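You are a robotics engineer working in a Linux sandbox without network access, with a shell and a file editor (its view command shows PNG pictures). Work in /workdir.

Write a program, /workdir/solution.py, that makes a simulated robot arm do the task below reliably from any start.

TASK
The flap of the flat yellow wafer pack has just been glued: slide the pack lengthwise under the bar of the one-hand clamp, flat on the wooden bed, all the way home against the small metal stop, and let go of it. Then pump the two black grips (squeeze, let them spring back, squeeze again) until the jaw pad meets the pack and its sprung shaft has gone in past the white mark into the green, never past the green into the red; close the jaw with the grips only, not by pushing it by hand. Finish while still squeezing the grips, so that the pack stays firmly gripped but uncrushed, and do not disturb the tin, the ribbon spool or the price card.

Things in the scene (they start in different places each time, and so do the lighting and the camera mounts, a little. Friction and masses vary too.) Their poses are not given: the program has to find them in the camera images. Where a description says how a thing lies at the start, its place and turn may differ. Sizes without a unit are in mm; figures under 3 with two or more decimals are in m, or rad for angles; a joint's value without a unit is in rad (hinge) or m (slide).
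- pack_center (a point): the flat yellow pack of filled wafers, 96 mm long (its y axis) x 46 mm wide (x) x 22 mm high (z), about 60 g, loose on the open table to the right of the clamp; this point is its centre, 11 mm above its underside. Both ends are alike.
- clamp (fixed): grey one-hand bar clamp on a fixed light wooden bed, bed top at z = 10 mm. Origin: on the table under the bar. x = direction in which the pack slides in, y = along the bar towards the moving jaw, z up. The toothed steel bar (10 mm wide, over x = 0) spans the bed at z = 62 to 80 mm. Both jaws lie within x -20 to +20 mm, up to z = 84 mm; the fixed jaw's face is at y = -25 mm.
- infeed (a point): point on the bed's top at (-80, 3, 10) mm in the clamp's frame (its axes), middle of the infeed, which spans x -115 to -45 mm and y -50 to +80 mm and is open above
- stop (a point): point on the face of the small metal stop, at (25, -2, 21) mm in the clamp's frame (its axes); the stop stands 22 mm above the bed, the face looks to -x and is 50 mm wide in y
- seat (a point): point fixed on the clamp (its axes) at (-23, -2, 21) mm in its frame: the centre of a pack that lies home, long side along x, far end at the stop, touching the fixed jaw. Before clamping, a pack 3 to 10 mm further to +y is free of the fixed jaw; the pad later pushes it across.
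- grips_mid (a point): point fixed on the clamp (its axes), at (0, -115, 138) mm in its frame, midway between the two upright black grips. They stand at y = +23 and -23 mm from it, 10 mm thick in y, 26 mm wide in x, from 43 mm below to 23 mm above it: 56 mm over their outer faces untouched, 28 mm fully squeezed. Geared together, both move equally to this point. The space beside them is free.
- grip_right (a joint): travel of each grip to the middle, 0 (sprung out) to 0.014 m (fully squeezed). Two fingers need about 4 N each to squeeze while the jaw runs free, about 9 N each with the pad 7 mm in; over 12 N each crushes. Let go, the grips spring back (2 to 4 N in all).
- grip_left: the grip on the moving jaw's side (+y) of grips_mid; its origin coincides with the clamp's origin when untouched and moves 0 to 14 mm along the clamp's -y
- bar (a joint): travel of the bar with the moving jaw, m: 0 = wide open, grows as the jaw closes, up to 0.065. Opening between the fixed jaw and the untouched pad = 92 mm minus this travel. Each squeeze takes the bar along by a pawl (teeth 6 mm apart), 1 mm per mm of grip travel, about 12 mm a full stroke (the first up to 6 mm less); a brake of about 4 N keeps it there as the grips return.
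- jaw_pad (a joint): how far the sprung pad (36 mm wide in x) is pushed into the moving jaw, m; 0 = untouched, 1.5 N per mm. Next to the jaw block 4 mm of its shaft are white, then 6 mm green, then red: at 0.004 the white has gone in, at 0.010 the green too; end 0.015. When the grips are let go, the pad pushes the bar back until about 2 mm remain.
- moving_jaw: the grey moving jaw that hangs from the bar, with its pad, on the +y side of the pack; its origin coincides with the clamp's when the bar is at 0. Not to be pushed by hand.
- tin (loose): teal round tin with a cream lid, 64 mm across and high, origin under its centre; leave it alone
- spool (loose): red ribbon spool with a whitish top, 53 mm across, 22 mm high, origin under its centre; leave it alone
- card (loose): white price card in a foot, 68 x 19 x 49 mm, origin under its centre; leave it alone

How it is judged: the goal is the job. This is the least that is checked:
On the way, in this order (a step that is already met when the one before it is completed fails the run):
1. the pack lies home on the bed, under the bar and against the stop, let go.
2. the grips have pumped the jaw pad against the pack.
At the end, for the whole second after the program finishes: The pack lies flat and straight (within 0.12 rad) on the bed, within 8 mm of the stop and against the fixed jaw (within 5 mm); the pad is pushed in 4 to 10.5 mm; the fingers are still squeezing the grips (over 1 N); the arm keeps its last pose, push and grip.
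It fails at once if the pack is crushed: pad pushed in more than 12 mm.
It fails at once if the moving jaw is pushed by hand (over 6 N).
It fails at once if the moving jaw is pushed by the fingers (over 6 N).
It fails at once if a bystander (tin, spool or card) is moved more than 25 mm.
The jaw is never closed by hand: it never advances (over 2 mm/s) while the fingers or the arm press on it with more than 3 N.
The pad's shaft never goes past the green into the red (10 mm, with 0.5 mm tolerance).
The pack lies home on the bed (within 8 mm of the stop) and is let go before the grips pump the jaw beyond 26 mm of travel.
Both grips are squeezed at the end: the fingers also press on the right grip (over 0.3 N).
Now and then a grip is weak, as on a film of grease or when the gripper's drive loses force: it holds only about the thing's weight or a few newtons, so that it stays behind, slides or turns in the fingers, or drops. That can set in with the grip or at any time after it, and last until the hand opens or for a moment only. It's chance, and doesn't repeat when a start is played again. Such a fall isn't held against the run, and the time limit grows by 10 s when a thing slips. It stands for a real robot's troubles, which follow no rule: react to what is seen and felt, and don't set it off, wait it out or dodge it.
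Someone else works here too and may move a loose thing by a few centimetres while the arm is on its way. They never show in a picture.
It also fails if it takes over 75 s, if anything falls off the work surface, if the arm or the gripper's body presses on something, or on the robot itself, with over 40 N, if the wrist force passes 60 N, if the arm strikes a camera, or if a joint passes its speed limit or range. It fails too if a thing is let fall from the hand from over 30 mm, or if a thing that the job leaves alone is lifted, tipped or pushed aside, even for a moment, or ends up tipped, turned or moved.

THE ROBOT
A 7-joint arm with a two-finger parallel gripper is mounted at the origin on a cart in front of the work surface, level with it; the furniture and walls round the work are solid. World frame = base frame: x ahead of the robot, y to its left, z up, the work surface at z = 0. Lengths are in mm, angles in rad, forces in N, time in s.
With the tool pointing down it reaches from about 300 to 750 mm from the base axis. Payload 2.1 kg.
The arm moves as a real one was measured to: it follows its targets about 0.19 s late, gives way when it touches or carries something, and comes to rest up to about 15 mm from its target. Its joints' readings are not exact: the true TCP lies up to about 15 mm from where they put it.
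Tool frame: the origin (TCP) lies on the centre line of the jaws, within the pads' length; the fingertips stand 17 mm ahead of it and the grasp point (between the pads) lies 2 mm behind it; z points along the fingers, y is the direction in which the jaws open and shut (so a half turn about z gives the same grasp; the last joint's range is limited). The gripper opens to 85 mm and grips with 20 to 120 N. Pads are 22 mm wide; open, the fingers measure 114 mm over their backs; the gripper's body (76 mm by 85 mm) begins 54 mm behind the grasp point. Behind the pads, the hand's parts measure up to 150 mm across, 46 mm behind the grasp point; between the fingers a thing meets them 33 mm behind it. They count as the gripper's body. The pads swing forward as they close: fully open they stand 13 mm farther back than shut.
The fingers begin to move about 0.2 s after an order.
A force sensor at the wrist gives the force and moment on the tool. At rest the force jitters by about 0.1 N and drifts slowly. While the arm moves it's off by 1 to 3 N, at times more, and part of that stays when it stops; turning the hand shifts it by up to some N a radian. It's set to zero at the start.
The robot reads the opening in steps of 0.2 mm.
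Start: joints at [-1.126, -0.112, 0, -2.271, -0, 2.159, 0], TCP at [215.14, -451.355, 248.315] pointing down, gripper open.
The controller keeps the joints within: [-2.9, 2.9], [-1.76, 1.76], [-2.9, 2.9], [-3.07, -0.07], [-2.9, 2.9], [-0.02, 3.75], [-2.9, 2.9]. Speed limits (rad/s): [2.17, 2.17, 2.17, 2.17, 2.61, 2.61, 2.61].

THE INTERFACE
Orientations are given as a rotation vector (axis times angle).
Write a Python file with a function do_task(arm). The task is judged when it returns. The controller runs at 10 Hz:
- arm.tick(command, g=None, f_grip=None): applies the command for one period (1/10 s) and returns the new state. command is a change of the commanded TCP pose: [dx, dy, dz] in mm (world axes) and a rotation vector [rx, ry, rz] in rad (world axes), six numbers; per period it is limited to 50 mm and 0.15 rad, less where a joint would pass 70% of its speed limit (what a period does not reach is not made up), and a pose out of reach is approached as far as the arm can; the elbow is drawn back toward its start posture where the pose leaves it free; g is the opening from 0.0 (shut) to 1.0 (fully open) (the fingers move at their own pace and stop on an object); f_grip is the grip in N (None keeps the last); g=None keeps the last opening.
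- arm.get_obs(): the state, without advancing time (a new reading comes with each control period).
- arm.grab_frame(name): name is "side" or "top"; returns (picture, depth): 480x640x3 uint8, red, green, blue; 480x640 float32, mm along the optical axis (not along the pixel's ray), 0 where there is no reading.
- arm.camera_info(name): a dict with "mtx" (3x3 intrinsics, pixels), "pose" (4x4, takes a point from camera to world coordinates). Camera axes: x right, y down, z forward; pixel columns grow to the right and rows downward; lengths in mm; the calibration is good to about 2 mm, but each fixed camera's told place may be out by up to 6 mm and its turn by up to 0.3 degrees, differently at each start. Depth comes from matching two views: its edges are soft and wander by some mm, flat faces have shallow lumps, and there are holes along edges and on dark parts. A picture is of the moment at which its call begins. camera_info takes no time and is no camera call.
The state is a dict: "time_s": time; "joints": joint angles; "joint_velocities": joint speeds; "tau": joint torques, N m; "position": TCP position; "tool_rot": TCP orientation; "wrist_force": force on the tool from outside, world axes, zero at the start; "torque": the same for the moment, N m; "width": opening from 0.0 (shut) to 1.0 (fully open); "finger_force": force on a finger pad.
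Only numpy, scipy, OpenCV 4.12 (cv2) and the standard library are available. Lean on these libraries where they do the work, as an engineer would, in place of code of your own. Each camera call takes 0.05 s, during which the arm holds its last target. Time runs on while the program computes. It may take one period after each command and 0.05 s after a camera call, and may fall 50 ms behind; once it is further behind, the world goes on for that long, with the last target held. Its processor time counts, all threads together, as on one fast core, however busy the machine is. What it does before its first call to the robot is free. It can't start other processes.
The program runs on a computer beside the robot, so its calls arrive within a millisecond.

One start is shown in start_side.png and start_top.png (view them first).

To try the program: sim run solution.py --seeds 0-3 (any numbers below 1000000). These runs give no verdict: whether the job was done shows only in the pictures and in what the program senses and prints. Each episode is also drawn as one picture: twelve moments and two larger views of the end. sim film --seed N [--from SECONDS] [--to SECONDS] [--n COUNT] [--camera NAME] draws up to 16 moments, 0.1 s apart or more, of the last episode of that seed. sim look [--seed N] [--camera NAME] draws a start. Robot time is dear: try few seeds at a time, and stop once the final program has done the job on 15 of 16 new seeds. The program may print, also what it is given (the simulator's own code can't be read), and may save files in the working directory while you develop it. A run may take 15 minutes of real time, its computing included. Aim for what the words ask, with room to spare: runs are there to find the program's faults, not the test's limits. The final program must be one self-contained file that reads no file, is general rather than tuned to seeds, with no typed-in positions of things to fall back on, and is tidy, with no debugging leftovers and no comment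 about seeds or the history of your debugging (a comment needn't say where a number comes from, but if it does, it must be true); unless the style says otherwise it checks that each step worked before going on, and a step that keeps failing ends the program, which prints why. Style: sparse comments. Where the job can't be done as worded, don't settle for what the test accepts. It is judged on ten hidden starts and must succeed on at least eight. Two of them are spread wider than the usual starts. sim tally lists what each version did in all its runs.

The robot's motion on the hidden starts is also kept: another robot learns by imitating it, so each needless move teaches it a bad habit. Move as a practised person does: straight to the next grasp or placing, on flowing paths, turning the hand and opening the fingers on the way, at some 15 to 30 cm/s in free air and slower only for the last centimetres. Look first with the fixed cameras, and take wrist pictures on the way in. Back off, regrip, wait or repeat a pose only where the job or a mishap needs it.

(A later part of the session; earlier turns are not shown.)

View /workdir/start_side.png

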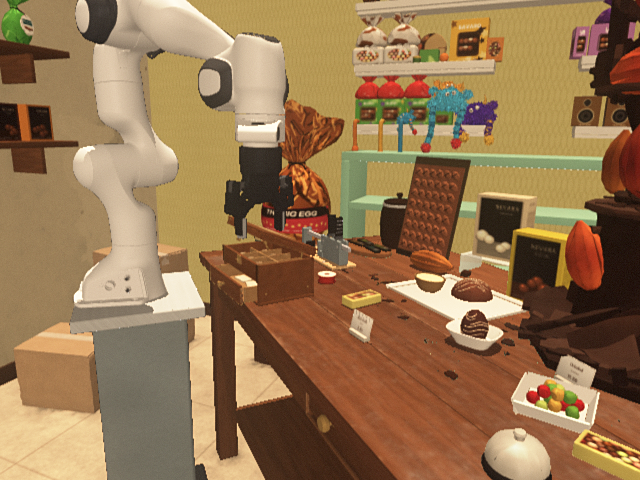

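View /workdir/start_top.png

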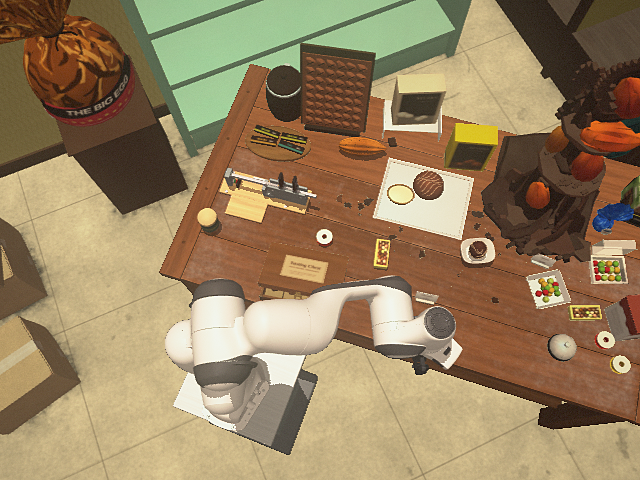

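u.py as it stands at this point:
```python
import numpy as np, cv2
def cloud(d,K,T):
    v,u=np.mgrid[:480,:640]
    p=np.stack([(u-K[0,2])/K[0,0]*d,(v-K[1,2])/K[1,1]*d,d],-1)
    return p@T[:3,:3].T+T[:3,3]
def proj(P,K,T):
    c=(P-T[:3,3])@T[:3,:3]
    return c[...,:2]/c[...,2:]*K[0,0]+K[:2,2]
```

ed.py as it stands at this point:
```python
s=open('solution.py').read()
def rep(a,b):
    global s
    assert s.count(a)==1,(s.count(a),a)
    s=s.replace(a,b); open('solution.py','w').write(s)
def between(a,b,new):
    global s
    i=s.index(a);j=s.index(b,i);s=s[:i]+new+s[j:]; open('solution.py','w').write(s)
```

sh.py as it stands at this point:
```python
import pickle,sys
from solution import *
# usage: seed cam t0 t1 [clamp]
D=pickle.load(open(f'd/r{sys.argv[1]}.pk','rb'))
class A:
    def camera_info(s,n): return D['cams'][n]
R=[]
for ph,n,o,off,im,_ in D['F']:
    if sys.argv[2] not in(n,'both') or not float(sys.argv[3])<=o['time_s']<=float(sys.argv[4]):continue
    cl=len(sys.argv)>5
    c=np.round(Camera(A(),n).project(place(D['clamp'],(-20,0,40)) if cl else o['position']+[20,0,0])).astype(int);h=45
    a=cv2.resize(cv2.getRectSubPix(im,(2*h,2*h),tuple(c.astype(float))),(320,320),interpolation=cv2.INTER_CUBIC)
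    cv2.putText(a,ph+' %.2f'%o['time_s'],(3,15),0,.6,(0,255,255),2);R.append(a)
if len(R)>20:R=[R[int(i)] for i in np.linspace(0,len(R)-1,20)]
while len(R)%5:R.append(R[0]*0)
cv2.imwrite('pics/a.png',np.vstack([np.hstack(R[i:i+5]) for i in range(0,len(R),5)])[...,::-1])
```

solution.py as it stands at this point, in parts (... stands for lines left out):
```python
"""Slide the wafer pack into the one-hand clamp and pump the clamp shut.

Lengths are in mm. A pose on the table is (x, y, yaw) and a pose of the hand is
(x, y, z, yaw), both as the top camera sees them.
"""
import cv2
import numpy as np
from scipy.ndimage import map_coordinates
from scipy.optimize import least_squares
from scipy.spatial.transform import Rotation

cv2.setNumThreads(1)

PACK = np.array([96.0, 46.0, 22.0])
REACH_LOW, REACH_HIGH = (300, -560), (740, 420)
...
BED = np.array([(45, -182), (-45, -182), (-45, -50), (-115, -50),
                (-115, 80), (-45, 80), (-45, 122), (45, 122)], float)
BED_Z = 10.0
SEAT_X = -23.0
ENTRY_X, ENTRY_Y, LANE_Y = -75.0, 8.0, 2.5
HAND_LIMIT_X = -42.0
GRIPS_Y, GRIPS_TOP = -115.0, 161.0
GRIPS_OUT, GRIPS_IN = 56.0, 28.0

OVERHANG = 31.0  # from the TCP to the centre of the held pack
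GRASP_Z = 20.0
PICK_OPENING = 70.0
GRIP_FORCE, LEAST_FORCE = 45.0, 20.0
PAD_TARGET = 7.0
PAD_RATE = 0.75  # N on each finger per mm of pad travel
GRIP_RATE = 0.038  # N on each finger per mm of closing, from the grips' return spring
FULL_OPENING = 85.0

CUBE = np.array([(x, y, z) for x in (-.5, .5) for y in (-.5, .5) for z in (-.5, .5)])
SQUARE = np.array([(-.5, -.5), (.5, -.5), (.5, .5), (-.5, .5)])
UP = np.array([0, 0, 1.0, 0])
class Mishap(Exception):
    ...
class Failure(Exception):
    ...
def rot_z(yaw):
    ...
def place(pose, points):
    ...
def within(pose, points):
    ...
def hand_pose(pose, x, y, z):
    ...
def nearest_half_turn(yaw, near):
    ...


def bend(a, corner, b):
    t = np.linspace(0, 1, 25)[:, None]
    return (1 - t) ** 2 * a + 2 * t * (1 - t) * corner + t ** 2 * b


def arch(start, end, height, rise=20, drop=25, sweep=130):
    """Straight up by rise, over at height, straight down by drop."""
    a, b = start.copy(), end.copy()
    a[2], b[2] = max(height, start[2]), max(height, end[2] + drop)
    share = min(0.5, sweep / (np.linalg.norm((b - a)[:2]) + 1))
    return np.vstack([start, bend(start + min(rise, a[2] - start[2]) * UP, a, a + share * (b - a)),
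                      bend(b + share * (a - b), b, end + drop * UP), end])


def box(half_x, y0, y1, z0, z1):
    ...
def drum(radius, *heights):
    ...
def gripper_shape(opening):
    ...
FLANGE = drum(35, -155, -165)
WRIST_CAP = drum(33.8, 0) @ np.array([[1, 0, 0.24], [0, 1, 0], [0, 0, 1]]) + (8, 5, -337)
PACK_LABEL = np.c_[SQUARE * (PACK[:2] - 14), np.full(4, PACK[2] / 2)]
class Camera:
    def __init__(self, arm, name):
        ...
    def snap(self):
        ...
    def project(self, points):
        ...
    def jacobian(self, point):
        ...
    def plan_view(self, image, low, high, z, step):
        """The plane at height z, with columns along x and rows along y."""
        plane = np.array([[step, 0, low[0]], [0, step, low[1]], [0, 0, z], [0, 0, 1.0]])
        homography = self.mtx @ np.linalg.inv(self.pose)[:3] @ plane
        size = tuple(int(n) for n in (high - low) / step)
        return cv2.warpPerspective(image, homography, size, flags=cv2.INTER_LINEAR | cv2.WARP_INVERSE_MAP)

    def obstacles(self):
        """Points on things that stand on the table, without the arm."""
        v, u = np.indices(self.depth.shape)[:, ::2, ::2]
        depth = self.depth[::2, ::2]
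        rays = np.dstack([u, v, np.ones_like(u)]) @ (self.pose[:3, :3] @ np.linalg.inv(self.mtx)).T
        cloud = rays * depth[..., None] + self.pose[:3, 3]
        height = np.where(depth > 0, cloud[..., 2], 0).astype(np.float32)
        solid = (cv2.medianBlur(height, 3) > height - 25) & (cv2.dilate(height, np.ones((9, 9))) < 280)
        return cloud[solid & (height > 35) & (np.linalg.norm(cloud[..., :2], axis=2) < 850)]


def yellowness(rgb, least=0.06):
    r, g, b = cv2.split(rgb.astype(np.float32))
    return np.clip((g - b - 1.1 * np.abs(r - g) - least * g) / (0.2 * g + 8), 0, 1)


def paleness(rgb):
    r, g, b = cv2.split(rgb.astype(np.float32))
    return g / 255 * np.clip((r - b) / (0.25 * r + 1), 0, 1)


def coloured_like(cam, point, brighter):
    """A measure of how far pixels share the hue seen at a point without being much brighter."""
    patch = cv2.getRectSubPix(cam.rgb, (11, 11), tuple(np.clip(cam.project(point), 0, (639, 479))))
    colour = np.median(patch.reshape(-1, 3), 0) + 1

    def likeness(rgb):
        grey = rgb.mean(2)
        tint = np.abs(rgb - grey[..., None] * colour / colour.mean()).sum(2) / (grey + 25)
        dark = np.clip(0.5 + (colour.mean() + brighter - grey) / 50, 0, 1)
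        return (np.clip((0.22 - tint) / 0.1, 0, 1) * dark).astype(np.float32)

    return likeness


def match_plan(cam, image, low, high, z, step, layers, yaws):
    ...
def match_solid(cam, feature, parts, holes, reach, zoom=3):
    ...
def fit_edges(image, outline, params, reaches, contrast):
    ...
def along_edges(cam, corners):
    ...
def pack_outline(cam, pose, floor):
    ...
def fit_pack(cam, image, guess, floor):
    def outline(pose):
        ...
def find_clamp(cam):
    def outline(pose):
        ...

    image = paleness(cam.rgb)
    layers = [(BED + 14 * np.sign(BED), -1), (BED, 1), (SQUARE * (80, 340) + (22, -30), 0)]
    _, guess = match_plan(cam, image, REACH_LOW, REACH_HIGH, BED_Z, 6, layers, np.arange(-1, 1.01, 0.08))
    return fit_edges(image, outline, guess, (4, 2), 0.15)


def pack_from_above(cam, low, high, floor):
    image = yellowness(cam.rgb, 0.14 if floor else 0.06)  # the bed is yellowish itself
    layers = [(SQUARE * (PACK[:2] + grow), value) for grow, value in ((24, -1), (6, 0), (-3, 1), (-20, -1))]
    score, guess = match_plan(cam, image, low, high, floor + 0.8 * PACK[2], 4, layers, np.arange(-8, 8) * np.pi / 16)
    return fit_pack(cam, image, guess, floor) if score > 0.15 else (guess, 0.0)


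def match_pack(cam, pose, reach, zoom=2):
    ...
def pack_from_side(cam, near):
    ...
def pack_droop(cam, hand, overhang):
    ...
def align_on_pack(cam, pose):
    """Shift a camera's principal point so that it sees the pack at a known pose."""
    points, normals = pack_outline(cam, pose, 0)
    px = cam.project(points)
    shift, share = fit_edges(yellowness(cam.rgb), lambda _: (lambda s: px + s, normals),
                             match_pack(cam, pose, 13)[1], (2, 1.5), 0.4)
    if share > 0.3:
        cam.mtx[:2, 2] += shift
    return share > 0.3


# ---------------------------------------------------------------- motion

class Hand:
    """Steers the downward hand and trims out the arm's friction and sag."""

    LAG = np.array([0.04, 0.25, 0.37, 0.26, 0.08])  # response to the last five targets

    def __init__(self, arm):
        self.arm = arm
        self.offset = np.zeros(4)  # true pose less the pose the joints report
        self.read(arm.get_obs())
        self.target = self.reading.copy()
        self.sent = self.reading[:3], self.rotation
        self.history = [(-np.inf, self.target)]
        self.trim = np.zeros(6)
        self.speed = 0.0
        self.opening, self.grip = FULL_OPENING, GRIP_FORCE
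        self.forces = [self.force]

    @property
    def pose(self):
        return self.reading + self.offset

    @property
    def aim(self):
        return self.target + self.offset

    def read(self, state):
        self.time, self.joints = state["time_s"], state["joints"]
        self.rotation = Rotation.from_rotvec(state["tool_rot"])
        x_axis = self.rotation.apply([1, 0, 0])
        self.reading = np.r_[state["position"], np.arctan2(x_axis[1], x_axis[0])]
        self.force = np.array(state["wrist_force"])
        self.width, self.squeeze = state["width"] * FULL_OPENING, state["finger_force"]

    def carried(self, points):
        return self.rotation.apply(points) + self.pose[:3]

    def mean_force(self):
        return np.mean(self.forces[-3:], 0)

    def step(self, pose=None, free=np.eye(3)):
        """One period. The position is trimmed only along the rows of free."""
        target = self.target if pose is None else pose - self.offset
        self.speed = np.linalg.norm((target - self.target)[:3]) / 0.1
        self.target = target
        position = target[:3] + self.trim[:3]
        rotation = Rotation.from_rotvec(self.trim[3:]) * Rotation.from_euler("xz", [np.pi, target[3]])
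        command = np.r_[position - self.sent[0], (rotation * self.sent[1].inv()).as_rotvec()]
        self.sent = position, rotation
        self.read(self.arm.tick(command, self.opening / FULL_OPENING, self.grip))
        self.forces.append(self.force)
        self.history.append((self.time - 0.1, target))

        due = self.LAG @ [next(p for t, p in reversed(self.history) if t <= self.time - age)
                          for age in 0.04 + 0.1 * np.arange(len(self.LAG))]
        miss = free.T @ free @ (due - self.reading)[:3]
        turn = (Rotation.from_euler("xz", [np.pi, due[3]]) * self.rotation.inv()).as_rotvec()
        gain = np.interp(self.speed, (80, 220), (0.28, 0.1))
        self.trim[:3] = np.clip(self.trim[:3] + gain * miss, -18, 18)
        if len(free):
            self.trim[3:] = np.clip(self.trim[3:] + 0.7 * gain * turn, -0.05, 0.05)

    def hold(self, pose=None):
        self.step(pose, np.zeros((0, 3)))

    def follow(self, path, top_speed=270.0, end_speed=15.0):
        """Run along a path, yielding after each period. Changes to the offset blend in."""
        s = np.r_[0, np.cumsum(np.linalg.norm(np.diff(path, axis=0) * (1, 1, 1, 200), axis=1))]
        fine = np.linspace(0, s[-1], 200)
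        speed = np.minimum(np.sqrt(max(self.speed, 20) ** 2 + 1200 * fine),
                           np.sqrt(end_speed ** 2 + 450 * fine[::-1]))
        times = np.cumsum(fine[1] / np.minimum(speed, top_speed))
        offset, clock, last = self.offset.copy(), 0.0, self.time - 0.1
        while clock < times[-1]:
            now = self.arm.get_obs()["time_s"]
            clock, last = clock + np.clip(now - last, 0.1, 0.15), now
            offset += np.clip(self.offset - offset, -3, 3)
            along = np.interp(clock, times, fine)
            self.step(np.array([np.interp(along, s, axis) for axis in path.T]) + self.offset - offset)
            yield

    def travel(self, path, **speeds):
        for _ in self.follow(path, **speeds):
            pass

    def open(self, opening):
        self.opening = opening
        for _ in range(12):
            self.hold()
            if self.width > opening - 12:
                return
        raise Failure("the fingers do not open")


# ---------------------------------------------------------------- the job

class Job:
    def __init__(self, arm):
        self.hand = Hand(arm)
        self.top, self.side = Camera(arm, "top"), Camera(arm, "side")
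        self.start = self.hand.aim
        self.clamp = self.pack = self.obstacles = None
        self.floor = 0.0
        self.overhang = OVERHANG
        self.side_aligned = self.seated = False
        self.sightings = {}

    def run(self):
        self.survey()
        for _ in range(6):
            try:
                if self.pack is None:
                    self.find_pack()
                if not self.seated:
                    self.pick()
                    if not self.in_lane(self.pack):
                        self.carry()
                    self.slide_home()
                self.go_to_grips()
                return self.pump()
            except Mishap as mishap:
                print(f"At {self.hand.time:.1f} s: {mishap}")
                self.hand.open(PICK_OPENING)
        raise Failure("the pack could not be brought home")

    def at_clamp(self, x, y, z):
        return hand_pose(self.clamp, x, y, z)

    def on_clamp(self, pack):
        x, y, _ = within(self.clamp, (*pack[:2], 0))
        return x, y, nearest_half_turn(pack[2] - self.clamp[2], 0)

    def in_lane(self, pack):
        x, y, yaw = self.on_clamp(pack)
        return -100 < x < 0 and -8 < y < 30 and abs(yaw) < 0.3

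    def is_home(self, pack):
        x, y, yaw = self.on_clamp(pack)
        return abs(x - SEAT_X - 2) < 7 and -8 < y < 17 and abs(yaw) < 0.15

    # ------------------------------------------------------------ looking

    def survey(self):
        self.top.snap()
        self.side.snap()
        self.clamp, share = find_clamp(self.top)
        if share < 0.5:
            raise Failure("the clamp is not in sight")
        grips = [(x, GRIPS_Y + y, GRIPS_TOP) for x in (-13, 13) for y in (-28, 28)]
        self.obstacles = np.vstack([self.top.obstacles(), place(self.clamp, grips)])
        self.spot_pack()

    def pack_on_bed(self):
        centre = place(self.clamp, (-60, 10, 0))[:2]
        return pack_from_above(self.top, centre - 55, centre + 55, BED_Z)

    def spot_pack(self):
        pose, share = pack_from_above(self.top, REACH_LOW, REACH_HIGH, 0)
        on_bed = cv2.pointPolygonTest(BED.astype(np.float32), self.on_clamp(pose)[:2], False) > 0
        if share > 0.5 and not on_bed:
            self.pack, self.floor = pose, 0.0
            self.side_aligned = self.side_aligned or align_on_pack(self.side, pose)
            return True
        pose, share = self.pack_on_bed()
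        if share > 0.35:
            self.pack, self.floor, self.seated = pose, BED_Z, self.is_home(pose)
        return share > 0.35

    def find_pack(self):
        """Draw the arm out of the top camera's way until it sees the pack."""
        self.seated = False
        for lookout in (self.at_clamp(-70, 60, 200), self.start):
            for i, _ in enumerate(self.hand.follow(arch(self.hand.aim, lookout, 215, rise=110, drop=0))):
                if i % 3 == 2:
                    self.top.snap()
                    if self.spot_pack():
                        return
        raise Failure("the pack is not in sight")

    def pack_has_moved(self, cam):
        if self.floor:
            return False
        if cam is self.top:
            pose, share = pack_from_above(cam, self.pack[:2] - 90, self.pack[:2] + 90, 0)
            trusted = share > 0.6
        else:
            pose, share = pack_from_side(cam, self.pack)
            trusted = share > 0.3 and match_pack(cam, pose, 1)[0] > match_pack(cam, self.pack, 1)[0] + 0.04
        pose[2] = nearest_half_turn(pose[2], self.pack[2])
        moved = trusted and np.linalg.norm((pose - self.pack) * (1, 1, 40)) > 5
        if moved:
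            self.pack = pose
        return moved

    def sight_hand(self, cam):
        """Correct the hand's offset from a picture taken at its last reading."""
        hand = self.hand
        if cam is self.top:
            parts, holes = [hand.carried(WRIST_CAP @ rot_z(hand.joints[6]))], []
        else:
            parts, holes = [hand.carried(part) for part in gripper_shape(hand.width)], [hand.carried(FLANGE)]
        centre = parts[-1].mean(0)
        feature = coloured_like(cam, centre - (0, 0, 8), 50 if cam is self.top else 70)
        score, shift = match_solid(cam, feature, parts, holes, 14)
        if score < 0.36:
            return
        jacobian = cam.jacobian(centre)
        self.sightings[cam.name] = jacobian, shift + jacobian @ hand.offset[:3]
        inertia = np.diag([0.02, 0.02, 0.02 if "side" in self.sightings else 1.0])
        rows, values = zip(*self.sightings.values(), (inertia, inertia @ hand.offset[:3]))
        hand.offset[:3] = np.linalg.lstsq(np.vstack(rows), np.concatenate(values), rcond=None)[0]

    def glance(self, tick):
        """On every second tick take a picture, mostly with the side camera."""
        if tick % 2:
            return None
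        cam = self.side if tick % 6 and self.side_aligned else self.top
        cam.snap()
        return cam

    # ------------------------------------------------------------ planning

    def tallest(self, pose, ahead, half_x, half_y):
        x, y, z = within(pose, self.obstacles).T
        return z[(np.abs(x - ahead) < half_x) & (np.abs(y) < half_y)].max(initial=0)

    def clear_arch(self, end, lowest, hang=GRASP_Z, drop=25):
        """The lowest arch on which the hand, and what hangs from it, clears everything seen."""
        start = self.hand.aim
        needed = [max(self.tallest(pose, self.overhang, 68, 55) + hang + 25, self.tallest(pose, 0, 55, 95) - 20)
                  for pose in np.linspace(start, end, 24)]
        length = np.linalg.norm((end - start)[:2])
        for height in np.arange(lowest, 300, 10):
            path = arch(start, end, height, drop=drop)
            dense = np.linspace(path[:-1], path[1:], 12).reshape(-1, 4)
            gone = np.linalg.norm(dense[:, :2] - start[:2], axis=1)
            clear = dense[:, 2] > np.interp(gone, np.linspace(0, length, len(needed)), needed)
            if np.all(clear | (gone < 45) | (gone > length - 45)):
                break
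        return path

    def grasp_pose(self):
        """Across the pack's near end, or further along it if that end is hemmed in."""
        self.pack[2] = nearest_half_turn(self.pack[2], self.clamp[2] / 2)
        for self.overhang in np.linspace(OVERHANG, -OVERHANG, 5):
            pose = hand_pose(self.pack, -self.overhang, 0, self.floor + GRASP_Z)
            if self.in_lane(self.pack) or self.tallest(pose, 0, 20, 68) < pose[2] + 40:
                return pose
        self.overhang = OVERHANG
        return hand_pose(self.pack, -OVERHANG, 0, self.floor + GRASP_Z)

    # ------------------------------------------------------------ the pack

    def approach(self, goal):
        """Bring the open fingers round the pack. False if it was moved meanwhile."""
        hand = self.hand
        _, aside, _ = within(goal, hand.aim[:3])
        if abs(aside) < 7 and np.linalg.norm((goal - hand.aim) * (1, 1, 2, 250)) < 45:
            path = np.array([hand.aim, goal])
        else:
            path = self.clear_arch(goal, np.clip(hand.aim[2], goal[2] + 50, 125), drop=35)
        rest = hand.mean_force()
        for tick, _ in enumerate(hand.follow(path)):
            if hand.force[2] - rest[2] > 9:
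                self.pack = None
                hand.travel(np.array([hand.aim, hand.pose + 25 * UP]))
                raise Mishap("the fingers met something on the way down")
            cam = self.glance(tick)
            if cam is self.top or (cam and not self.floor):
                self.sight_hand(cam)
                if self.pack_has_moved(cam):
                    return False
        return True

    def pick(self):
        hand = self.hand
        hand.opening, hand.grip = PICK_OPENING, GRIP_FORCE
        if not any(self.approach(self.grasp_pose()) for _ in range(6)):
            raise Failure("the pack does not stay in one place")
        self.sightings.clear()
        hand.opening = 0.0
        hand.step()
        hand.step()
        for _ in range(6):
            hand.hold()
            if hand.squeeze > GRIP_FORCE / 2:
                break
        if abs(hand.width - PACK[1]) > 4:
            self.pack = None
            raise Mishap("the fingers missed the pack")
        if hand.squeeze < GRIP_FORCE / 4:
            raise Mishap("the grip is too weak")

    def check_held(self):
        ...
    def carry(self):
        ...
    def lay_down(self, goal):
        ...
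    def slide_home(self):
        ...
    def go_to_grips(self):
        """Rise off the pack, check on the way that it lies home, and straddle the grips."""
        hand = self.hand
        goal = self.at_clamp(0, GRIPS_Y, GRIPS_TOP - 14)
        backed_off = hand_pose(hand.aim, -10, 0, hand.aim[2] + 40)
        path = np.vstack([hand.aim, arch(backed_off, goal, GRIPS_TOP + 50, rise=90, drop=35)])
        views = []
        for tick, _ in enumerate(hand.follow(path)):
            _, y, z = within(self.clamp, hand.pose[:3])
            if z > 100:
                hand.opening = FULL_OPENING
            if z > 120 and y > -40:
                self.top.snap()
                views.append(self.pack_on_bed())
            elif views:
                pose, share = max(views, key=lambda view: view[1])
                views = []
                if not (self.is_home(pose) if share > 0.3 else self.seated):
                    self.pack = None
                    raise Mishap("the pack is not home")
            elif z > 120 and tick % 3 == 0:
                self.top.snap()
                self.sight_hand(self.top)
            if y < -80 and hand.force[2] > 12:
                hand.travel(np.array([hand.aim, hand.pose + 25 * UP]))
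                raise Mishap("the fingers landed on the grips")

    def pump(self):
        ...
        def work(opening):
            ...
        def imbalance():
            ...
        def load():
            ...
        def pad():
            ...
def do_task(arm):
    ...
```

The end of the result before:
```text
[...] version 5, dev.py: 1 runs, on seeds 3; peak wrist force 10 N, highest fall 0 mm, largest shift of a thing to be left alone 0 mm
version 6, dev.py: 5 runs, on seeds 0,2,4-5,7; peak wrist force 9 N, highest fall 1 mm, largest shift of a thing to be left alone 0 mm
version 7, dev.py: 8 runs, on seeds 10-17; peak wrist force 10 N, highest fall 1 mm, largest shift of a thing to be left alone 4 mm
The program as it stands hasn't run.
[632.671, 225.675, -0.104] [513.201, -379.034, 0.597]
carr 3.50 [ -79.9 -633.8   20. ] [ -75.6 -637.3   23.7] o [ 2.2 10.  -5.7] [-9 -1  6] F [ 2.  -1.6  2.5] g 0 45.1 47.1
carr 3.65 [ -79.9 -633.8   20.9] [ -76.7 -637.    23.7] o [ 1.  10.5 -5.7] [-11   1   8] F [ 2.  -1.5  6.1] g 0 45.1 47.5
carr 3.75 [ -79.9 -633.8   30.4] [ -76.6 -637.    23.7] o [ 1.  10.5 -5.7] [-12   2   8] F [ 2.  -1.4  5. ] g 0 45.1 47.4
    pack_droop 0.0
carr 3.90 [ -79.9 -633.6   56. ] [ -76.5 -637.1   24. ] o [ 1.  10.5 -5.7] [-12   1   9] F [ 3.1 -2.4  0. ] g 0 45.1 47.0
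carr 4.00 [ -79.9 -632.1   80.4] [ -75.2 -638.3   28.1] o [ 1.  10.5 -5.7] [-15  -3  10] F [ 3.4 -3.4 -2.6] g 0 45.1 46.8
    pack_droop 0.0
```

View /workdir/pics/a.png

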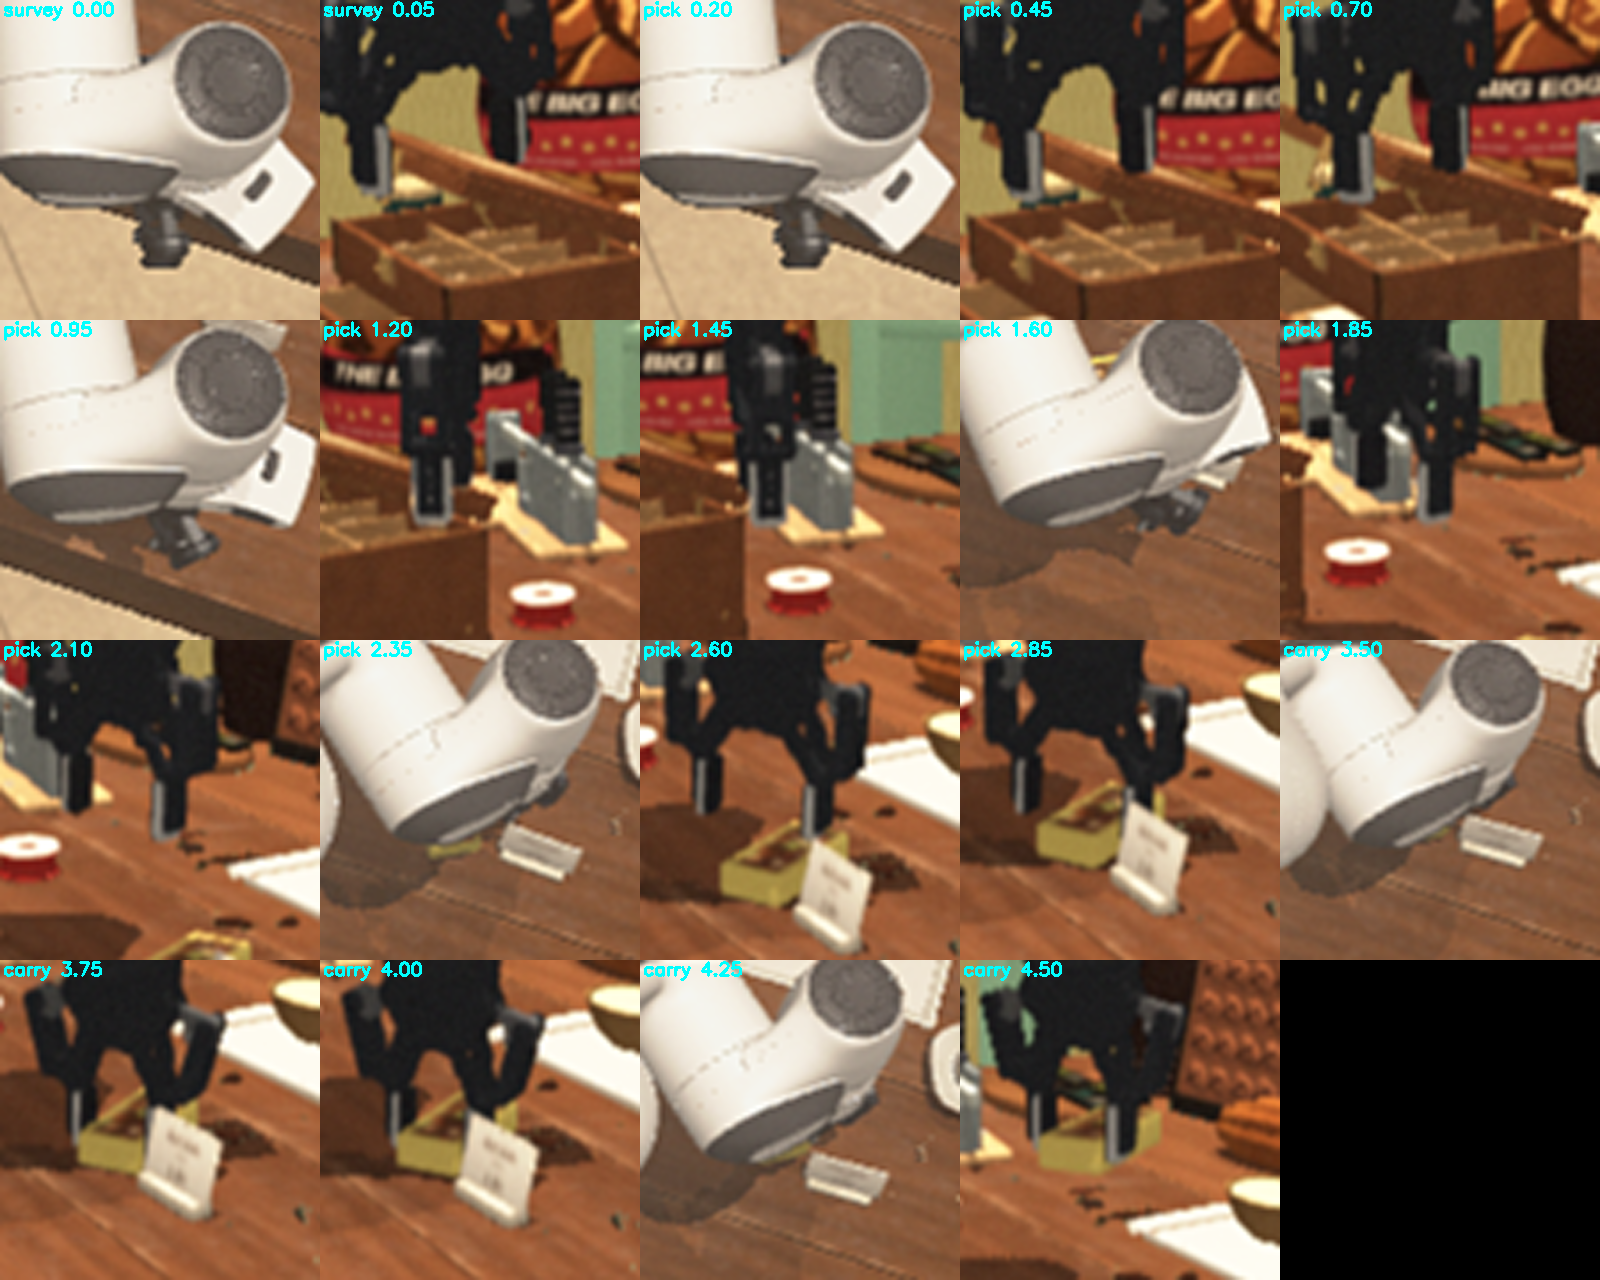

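```bash
cd /workdir; cat > by.py <<'E'
import pickle,sys
from solution import *
from u import cloud
R=[];R2=[]
def whiteness(rgb):
    r,g,b=cv2.split(rgb.astype(np.float32))
    return np.clip((b/(r+1)-0.6)/0.1,0,1)*np.clip((g-100)/30,0,1)
for s in sys.argv[1:]:
    D=pickle.load(open(f'd/r{s}.pk','rb'))
    class A:
        def camera_info(s,n): return D['cams'][n]
    cam=Camera(A(),'side');cam.mtx=D['smtx'];top=Camera(A(),'top');top.rgb=D['F'][0][4];rgb,d=D['F'][1][4:]
    lo=np.array([380,-540.]);v=top.plan_view(top.rgb,lo,np.array([608,-60.]),22,1).copy()
    P=cloud(d,cam.mtx,cam.pose);w=whiteness(rgb)>.5
    for m,col in((w,(255,0,0)),(cv2.erode(w.astype(np.uint8),np.ones((5,5)))>0,(0,0,255)),(yellowness(rgb)>.9,(0,255,0))):
        for p in P[m&(d>0)&(P[...,2]<70)]: cv2.circle(v,tuple(np.round(p[:2]-lo).astype(int)),0,col,-1)
    cv2.putText(v,s,(3,15),0,.6,(0,255,255),2);u=cam.project(np.array([490,-400,20])).astype(int)
    cr=lambda im:cv2.resize(im[u[1]-50:u[1]+40,u[0]-57:u[0]+57],None,fx=2,fy=2)
    R.append(np.vstack([v,cr(np.dstack([whiteness(rgb)*255]*3).astype(np.uint8))]))
cv2.imwrite('pics/a.png',np.vstack([np.hstack(R[i:i+7]) for i in range(0,len(R),7)])[...,::-1])
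E
python3 by.py 0 2 3 4 5 7 10 11 12 13 14 15 16 17
```

View /workdir/pics/a.png

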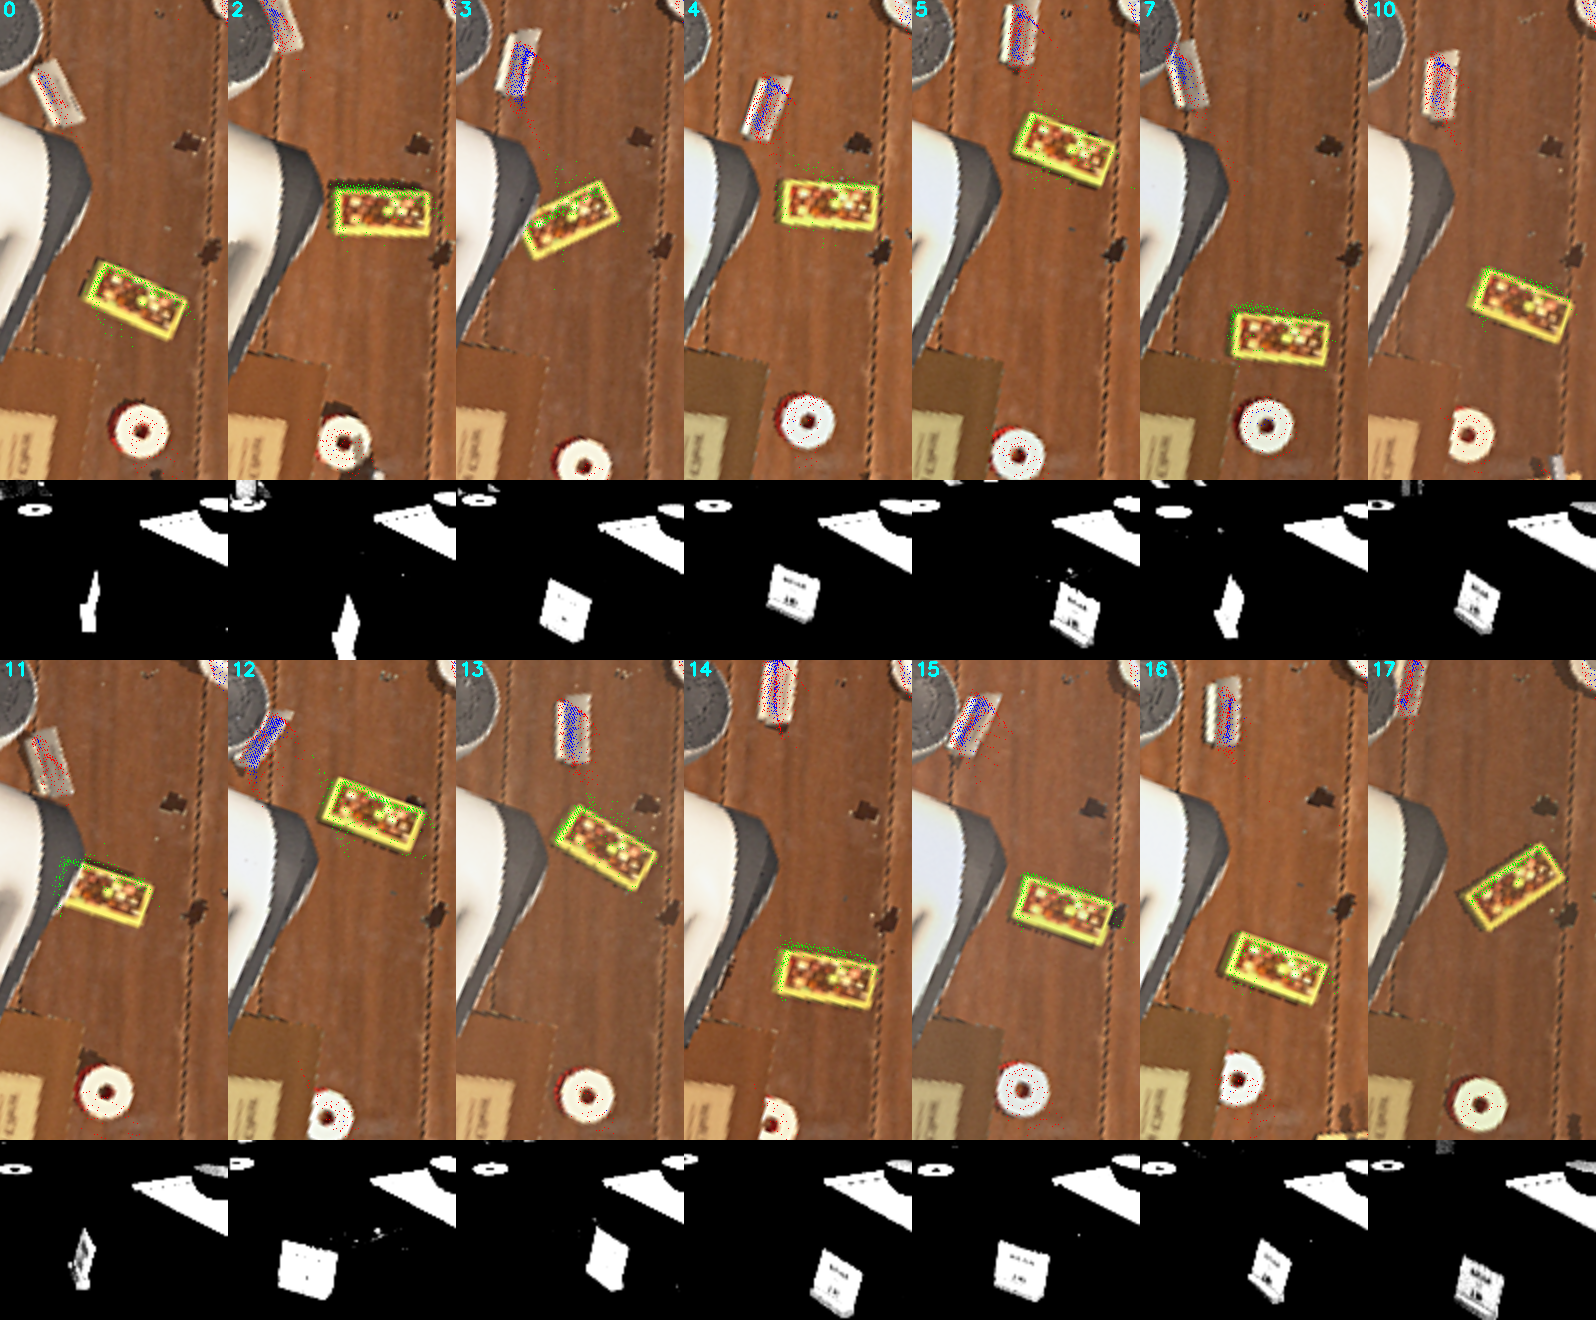

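```bash
cd /workdir; python3 - <<'E'
from ed import *
between("    def obstacles(self):","def yellowness",'''    def cloud(self):
        """World points of every second pixel; those without a reading lie at the camera."""
        v, u = np.mgrid[:480:2, :640:2]
        rays = np.dstack([u, v, np.ones_like(u)]) @ (self.pose[:3, :3] @ np.linalg.inv(self.mtx)).T
        return rays * self.depth[::2, ::2, None] + self.pose[:3, 3]


''')
rep("def coloured_like",'''def whiteness(rgb, darkest):
    r, g, b = cv2.split(rgb)
    return ((b > 0.63 * r) & (g > darkest)).astype(np.float32)


def coloured_like''')
rep("def pack_from_above",'''def tall_things(top):
    """Points on the things that stand on the table, without the arm."""
    cloud = top.cloud()
    height = np.where(top.depth[::2, ::2] > 0, cloud[..., 2], 0).astype(np.float32)
    solid = (cv2.medianBlur(height, 3) > height - 25) & (cv2.dilate(height, np.ones((9, 9))) < 280)
    return cloud[solid & (height > 50) & (np.linalg.norm(cloud[..., :2], axis=2) < 850)]


def white_things(top, side, step=3):
    """Points on the card and the spool: white in both views, and near a raised depth reading."""
    low, high = np.array(REACH_LOW), np.array(REACH_HIGH)
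    above = cv2.morphologyEx(whiteness(top.rgb, 75), cv2.MORPH_OPEN, np.ones((3, 3)))
    beside = cv2.morphologyEx(whiteness(side.rgb, 110), cv2.MORPH_OPEN, np.ones((3, 3)))
    rough = side.cloud()[beside[::2, ::2] > 0]
    rough = rough[(rough[:, 2] > 10) & (rough[:, 2] < 60)]
    counts = np.histogram2d(*rough.T[:2], bins=(high - low) // step, range=np.c_[low, high])[0]
    near = cv2.dilate(counts.T.astype(np.float32), np.ones((13, 13))) > 0
    beside = cv2.dilate(beside, np.ones((3, 3)))
    points = []
    for z in (8, 21, 33, 45):
        both = np.minimum(top.plan_view(above, low, high, z, step), side.plan_view(beside, low, high, z, step))
        cells = np.argwhere(near & (both > 0.5))[:, ::-1]
        points.append(np.c_[low + cells * step, np.full(len(cells), z)])
    return np.vstack(points)


def clamp_points():
    """Points on top of the clamp's body, bar, moving jaw and grips."""
    tops = [(20, -180, -25, 90), (5, -25, 55, 80), (20, 55, 110, 84), (13, GRIPS_Y - 28, GRIPS_Y + 28, GRIPS_TOP)]
    return np.array([(x, y, z) for half, y0, y1, z in tops for x in (-half, 0, half) for y in np.linspace(y0, y1, 12)])


def pack_from_above''')
rep("0.14 if floor","0.155 if floor")
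between("        grips = [(x, GRIPS_Y","    def pack_on_bed",'''        self.spot_pack()
        self.obstacles = np.vstack([tall_things(self.top), white_things(self.top, self.side),
                                    place(self.clamp, clamp_points())])

''')
rep("        if share > 0.35:\n            self.pack, self.floor, self.seated","        if share > 0.5:\n            self.pack, self.floor, self.seated")
rep("return share > 0.35","return share > 0.5")
rep("if share > 0.3 else self.seated","if share > 0.55 else self.seated")
rep("abs(x - SEAT_X - 2) < 7","-3.5 < x - SEAT_X < 10")
between("    def grasp_pose","    # ------------------------------------------------------------ the pack",'''    def plan_grasp(self):
        """Across the pack's near end, unless another hold keeps the fingers clearer of its neighbours."""
        self.pack[2] = nearest_half_turn(self.pack[2], self.clamp[2] / 2)
        around = self.obstacles[np.linalg.norm(self.obstacles[:, :2] - self.pack[:2], axis=1) < 130]
        half_x = np.interp(around[:, 2], (45, 60, 110, 130), (11, 19, 19, 38))
        bulge = np.interp(around[:, 2], (35, 55, 75), (14, 26, 38))
        bearing = np.arctan2(self.pack[1], self.pack[0])
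        options = []
        for (turn, a), (overhang, b), (opening, c) in itertools.product(TURNS, OVERHANGS, OPENINGS):
            pose = hand_pose(self.pack + (0, 0, turn), -overhang, 0, self.floor + GRASP_Z)
            x, y, _ = np.abs(within(pose, around)).T
            room = np.maximum(x - half_x, y - opening / 2 - bulge).min(initial=10)
            if abs(pose[3] - bearing) < 2.65:
                options.append((a + b + c - 3 * room, pose, overhang, opening))
        choice = options[0] if self.in_lane(self.pack) else min(options, key=lambda option: option[0])
        _, pose, self.overhang, self.hand.opening = choice
        return pose

''')
rep("import cv2\n","import itertools\n\nimport cv2\n")
rep("GRIP_FORCE, LEAST",'''# Ways to take the pack, each with its cost.
TURNS = (0, 0), (-np.pi, 11), (np.pi, 11)
OVERHANGS = (OVERHANG, 0), (25, 4), (35, 4), (10, 22), (-10, 26), (-30, 30)
OPENINGS = (PICK_OPENING, 0), (61, 5)
GRIP_FORCE, LEAST''')
rep("self.approach(self.grasp_pose())","self.approach(self.plan_grasp())")
rep("hand.opening, hand.grip = PICK_OPENING, GRIP_FORCE","hand.grip = GRIP_FORCE")
rep("goal[2] + 50, 125), drop=35)","goal[2] + 65, 135), drop=50)")
rep("height, rise=20,","height, rise=30,")
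rep("(1, 1, 1, 200)","(1, 1, 1, 230)")
rep('''        self.reading = np.r_[state["position"], np.arctan2(x_axis[1], x_axis[0])]''','''        yaw = nearest_half_turn(np.arctan2(x_axis[1], x_axis[0]), self.joints[0] - self.joints[6])
        self.reading = np.r_[state["position"], yaw]''')
rep('''        command = np.r_[position - self.sent[0], (rotation * self.sent[1].inv()).as_rotvec()]
        self.sent = position, rotation''','''        command = np.r_[position - self.sent[0], np.clip((rotation * self.sent[1].inv()).as_rotvec(), -0.145, 0.145)]
        self.sent = position, Rotation.from_rotvec(command[3:]) * self.sent[1]''')
E
cat > by.py <<'E'
import pickle,sys,time
from solution import *
import solution as S
R=[]
for s in sys.argv[1:]:
    D=pickle.load(open(f'd/r{s}.pk','rb'))
    class A:
        def camera_info(s,n): return D['cams'][n]
        def get_obs(s): return D['F'][0][2]
        def grab_frame(s,n): return D['F'][n=='side'][4:]
    J=Job(A());t=time.time();J.survey();t1=time.time();p0=J.pack.copy();J.pack=D['pack'];g=J.plan_grasp();t2=time.time();J.clear_arch(g,135,drop=50)
    print(s,J.overhang,J.hand.opening,g.round(2),'%.3f %.3f %.3f'%(t1-t,t2-t1,time.time()-t2),len(J.obstacles),end=' hidden:')
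    lo=np.array([380,-540.]);v=J.top.plan_view(J.top.rgb,lo,np.array([608,-40.]),22,1).copy()
    for p in J.obstacles: cv2.circle(v,tuple(np.round(p[:2]-lo).astype(int)),1,(255,0,0) if p[2]<30 else (0,0,255) if p[2]<46 else (0,255,255),-1)
    for pose,sz in((g,(22,J.hand.opening+28)),(J.pack,PACK[:2])): cv2.polylines(v,[np.round(place(pose,np.c_[SQUARE*sz,[0]*4])[:,:2]-lo).astype(np.int32)],1,(0,255,0))
    cv2.putText(v,s,(3,15),0,.6,(0,255,255),2);R.append(v)
    im=J.top.rgb
    for k in(-5,10,25,60):
        J.top.rgb=im.copy();cv2.fillConvexPoly(J.top.rgb,J.top.project(place(p0,[(-70,-40,20),(k,-40,20),(k,40,20),(-70,40,20)])).astype(np.int32),(90,90,90))
        p,sh=pack_from_above(J.top,REACH_LOW,REACH_HIGH,0);print(' %.0f/%.2f'%(np.linalg.norm((p-p0)[:2]),sh),end='')
    print()
cv2.imwrite('pics/a.png',np.vstack([np.hstack(R[i:i+7]) for i in range(0,len(R),7)])[...,::-1])
E
python3 by.py 0 2 3 4 5 7 10 11 12 13 14 15 16 17
```

View /workdir/pics/a.png

```text
0 31.0 70.0 [ 4.8923e+02 -2.5393e+02  2.0000e+01  4.5000e-01] 0.060 0.001 0.004 6236 hidden: 1/0.48 2/0.38 2/0.27 213/0.00
2 31.0 70.0 [ 5.2058e+02 -3.3911e+02  2.0000e+01  7.0000e-02] 0.053 0.002 0.005 12191 hidden: 1/0.51 525/0.46 525/0.46 525/0.46
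3 31.0 70.0 [ 4.5075e+02 -2.8628e+02  2.0000e+01 -4.3000e-01] 0.044 0.001 0.002 5056 hidden: 1/0.51 1/0.41 520/0.47 520/0.47
4 31.0 70.0 [ 4.9534e+02 -3.3752e+02  2.0000e+01  7.0000e-02] 0.054 0.002 0.005 11519 hidden: 519/0.40 519/0.40 519/0.40 519/0.40
5 31.0 70.0 [ 5.0556e+02 -4.0293e+02  2.0000e+01  3.8000e-01] 0.045 0.001 0.004 9559 hidden: 606/0.49 606/0.49 606/0.49 606/0.49
7 31.0 70.0 [ 4.9013e+02 -2.0388e+02  2.0000e+01  1.0000e-01] 0.045 0.001 0.005 12055 hidden: 1/0.47 1/0.39 172/0.41 172/0.41
10 31.0 70.0 [ 5.0664e+02 -2.4638e+02  2.0000e+01  3.8000e-01] 0.042 0.001 0.004 9552 hidden: 2/0.49 3/0.39 1/0.00 201/0.00
11 31.0 70.0 [ 4.5149e+02 -3.1780e+02  2.0000e+01  3.0000e-01] 0.045 0.001 0.003 8018 hidden: 0/0.51 531/0.47 531/0.47 531/0.47
12 31.0 70.0 [ 4.9721e+02 -3.9756e+02  2.0000e+01  3.8000e-01] 0.042 0.001 0.004 10493 hidden: 35/0.34 1/0.38 338/0.24 338/0.24
13 31.0 70.0 [ 538.84 -361.61   20.     -2.54] 0.044 0.001 0.004 10298 hidden: 2/0.50 2/0.38 2/0.29 589/0.00
14 31.0 70.0 [ 4.9331e+02 -2.2579e+02  2.0000e+01  1.7000e-01] 0.047 0.001 0.005 12158 hidden: 2/0.50 2/0.39 213/0.00 213/0.00
15 31.0 70.0 [ 5.0337e+02 -2.9956e+02  2.0000e+01  3.2000e-01] 0.042 0.001 0.004 10297 hidden: 2/0.49 573/0.27 573/0.27 573/0.27
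16 31.0 70.0 [ 5.0841e+02 -2.4870e+02  2.0000e+01  4.4000e-01] 0.042 0.001 0.004 9001 hidden: 230/0.44 230/0.44 230/0.44 230/0.44
17 31.0 70.0 [ 502.34 -296.19   20.     -0.59] 0.047 0.001 0.004 9015 hidden: 2/0.51 2/0.41 220/0.35 220/0.35
```

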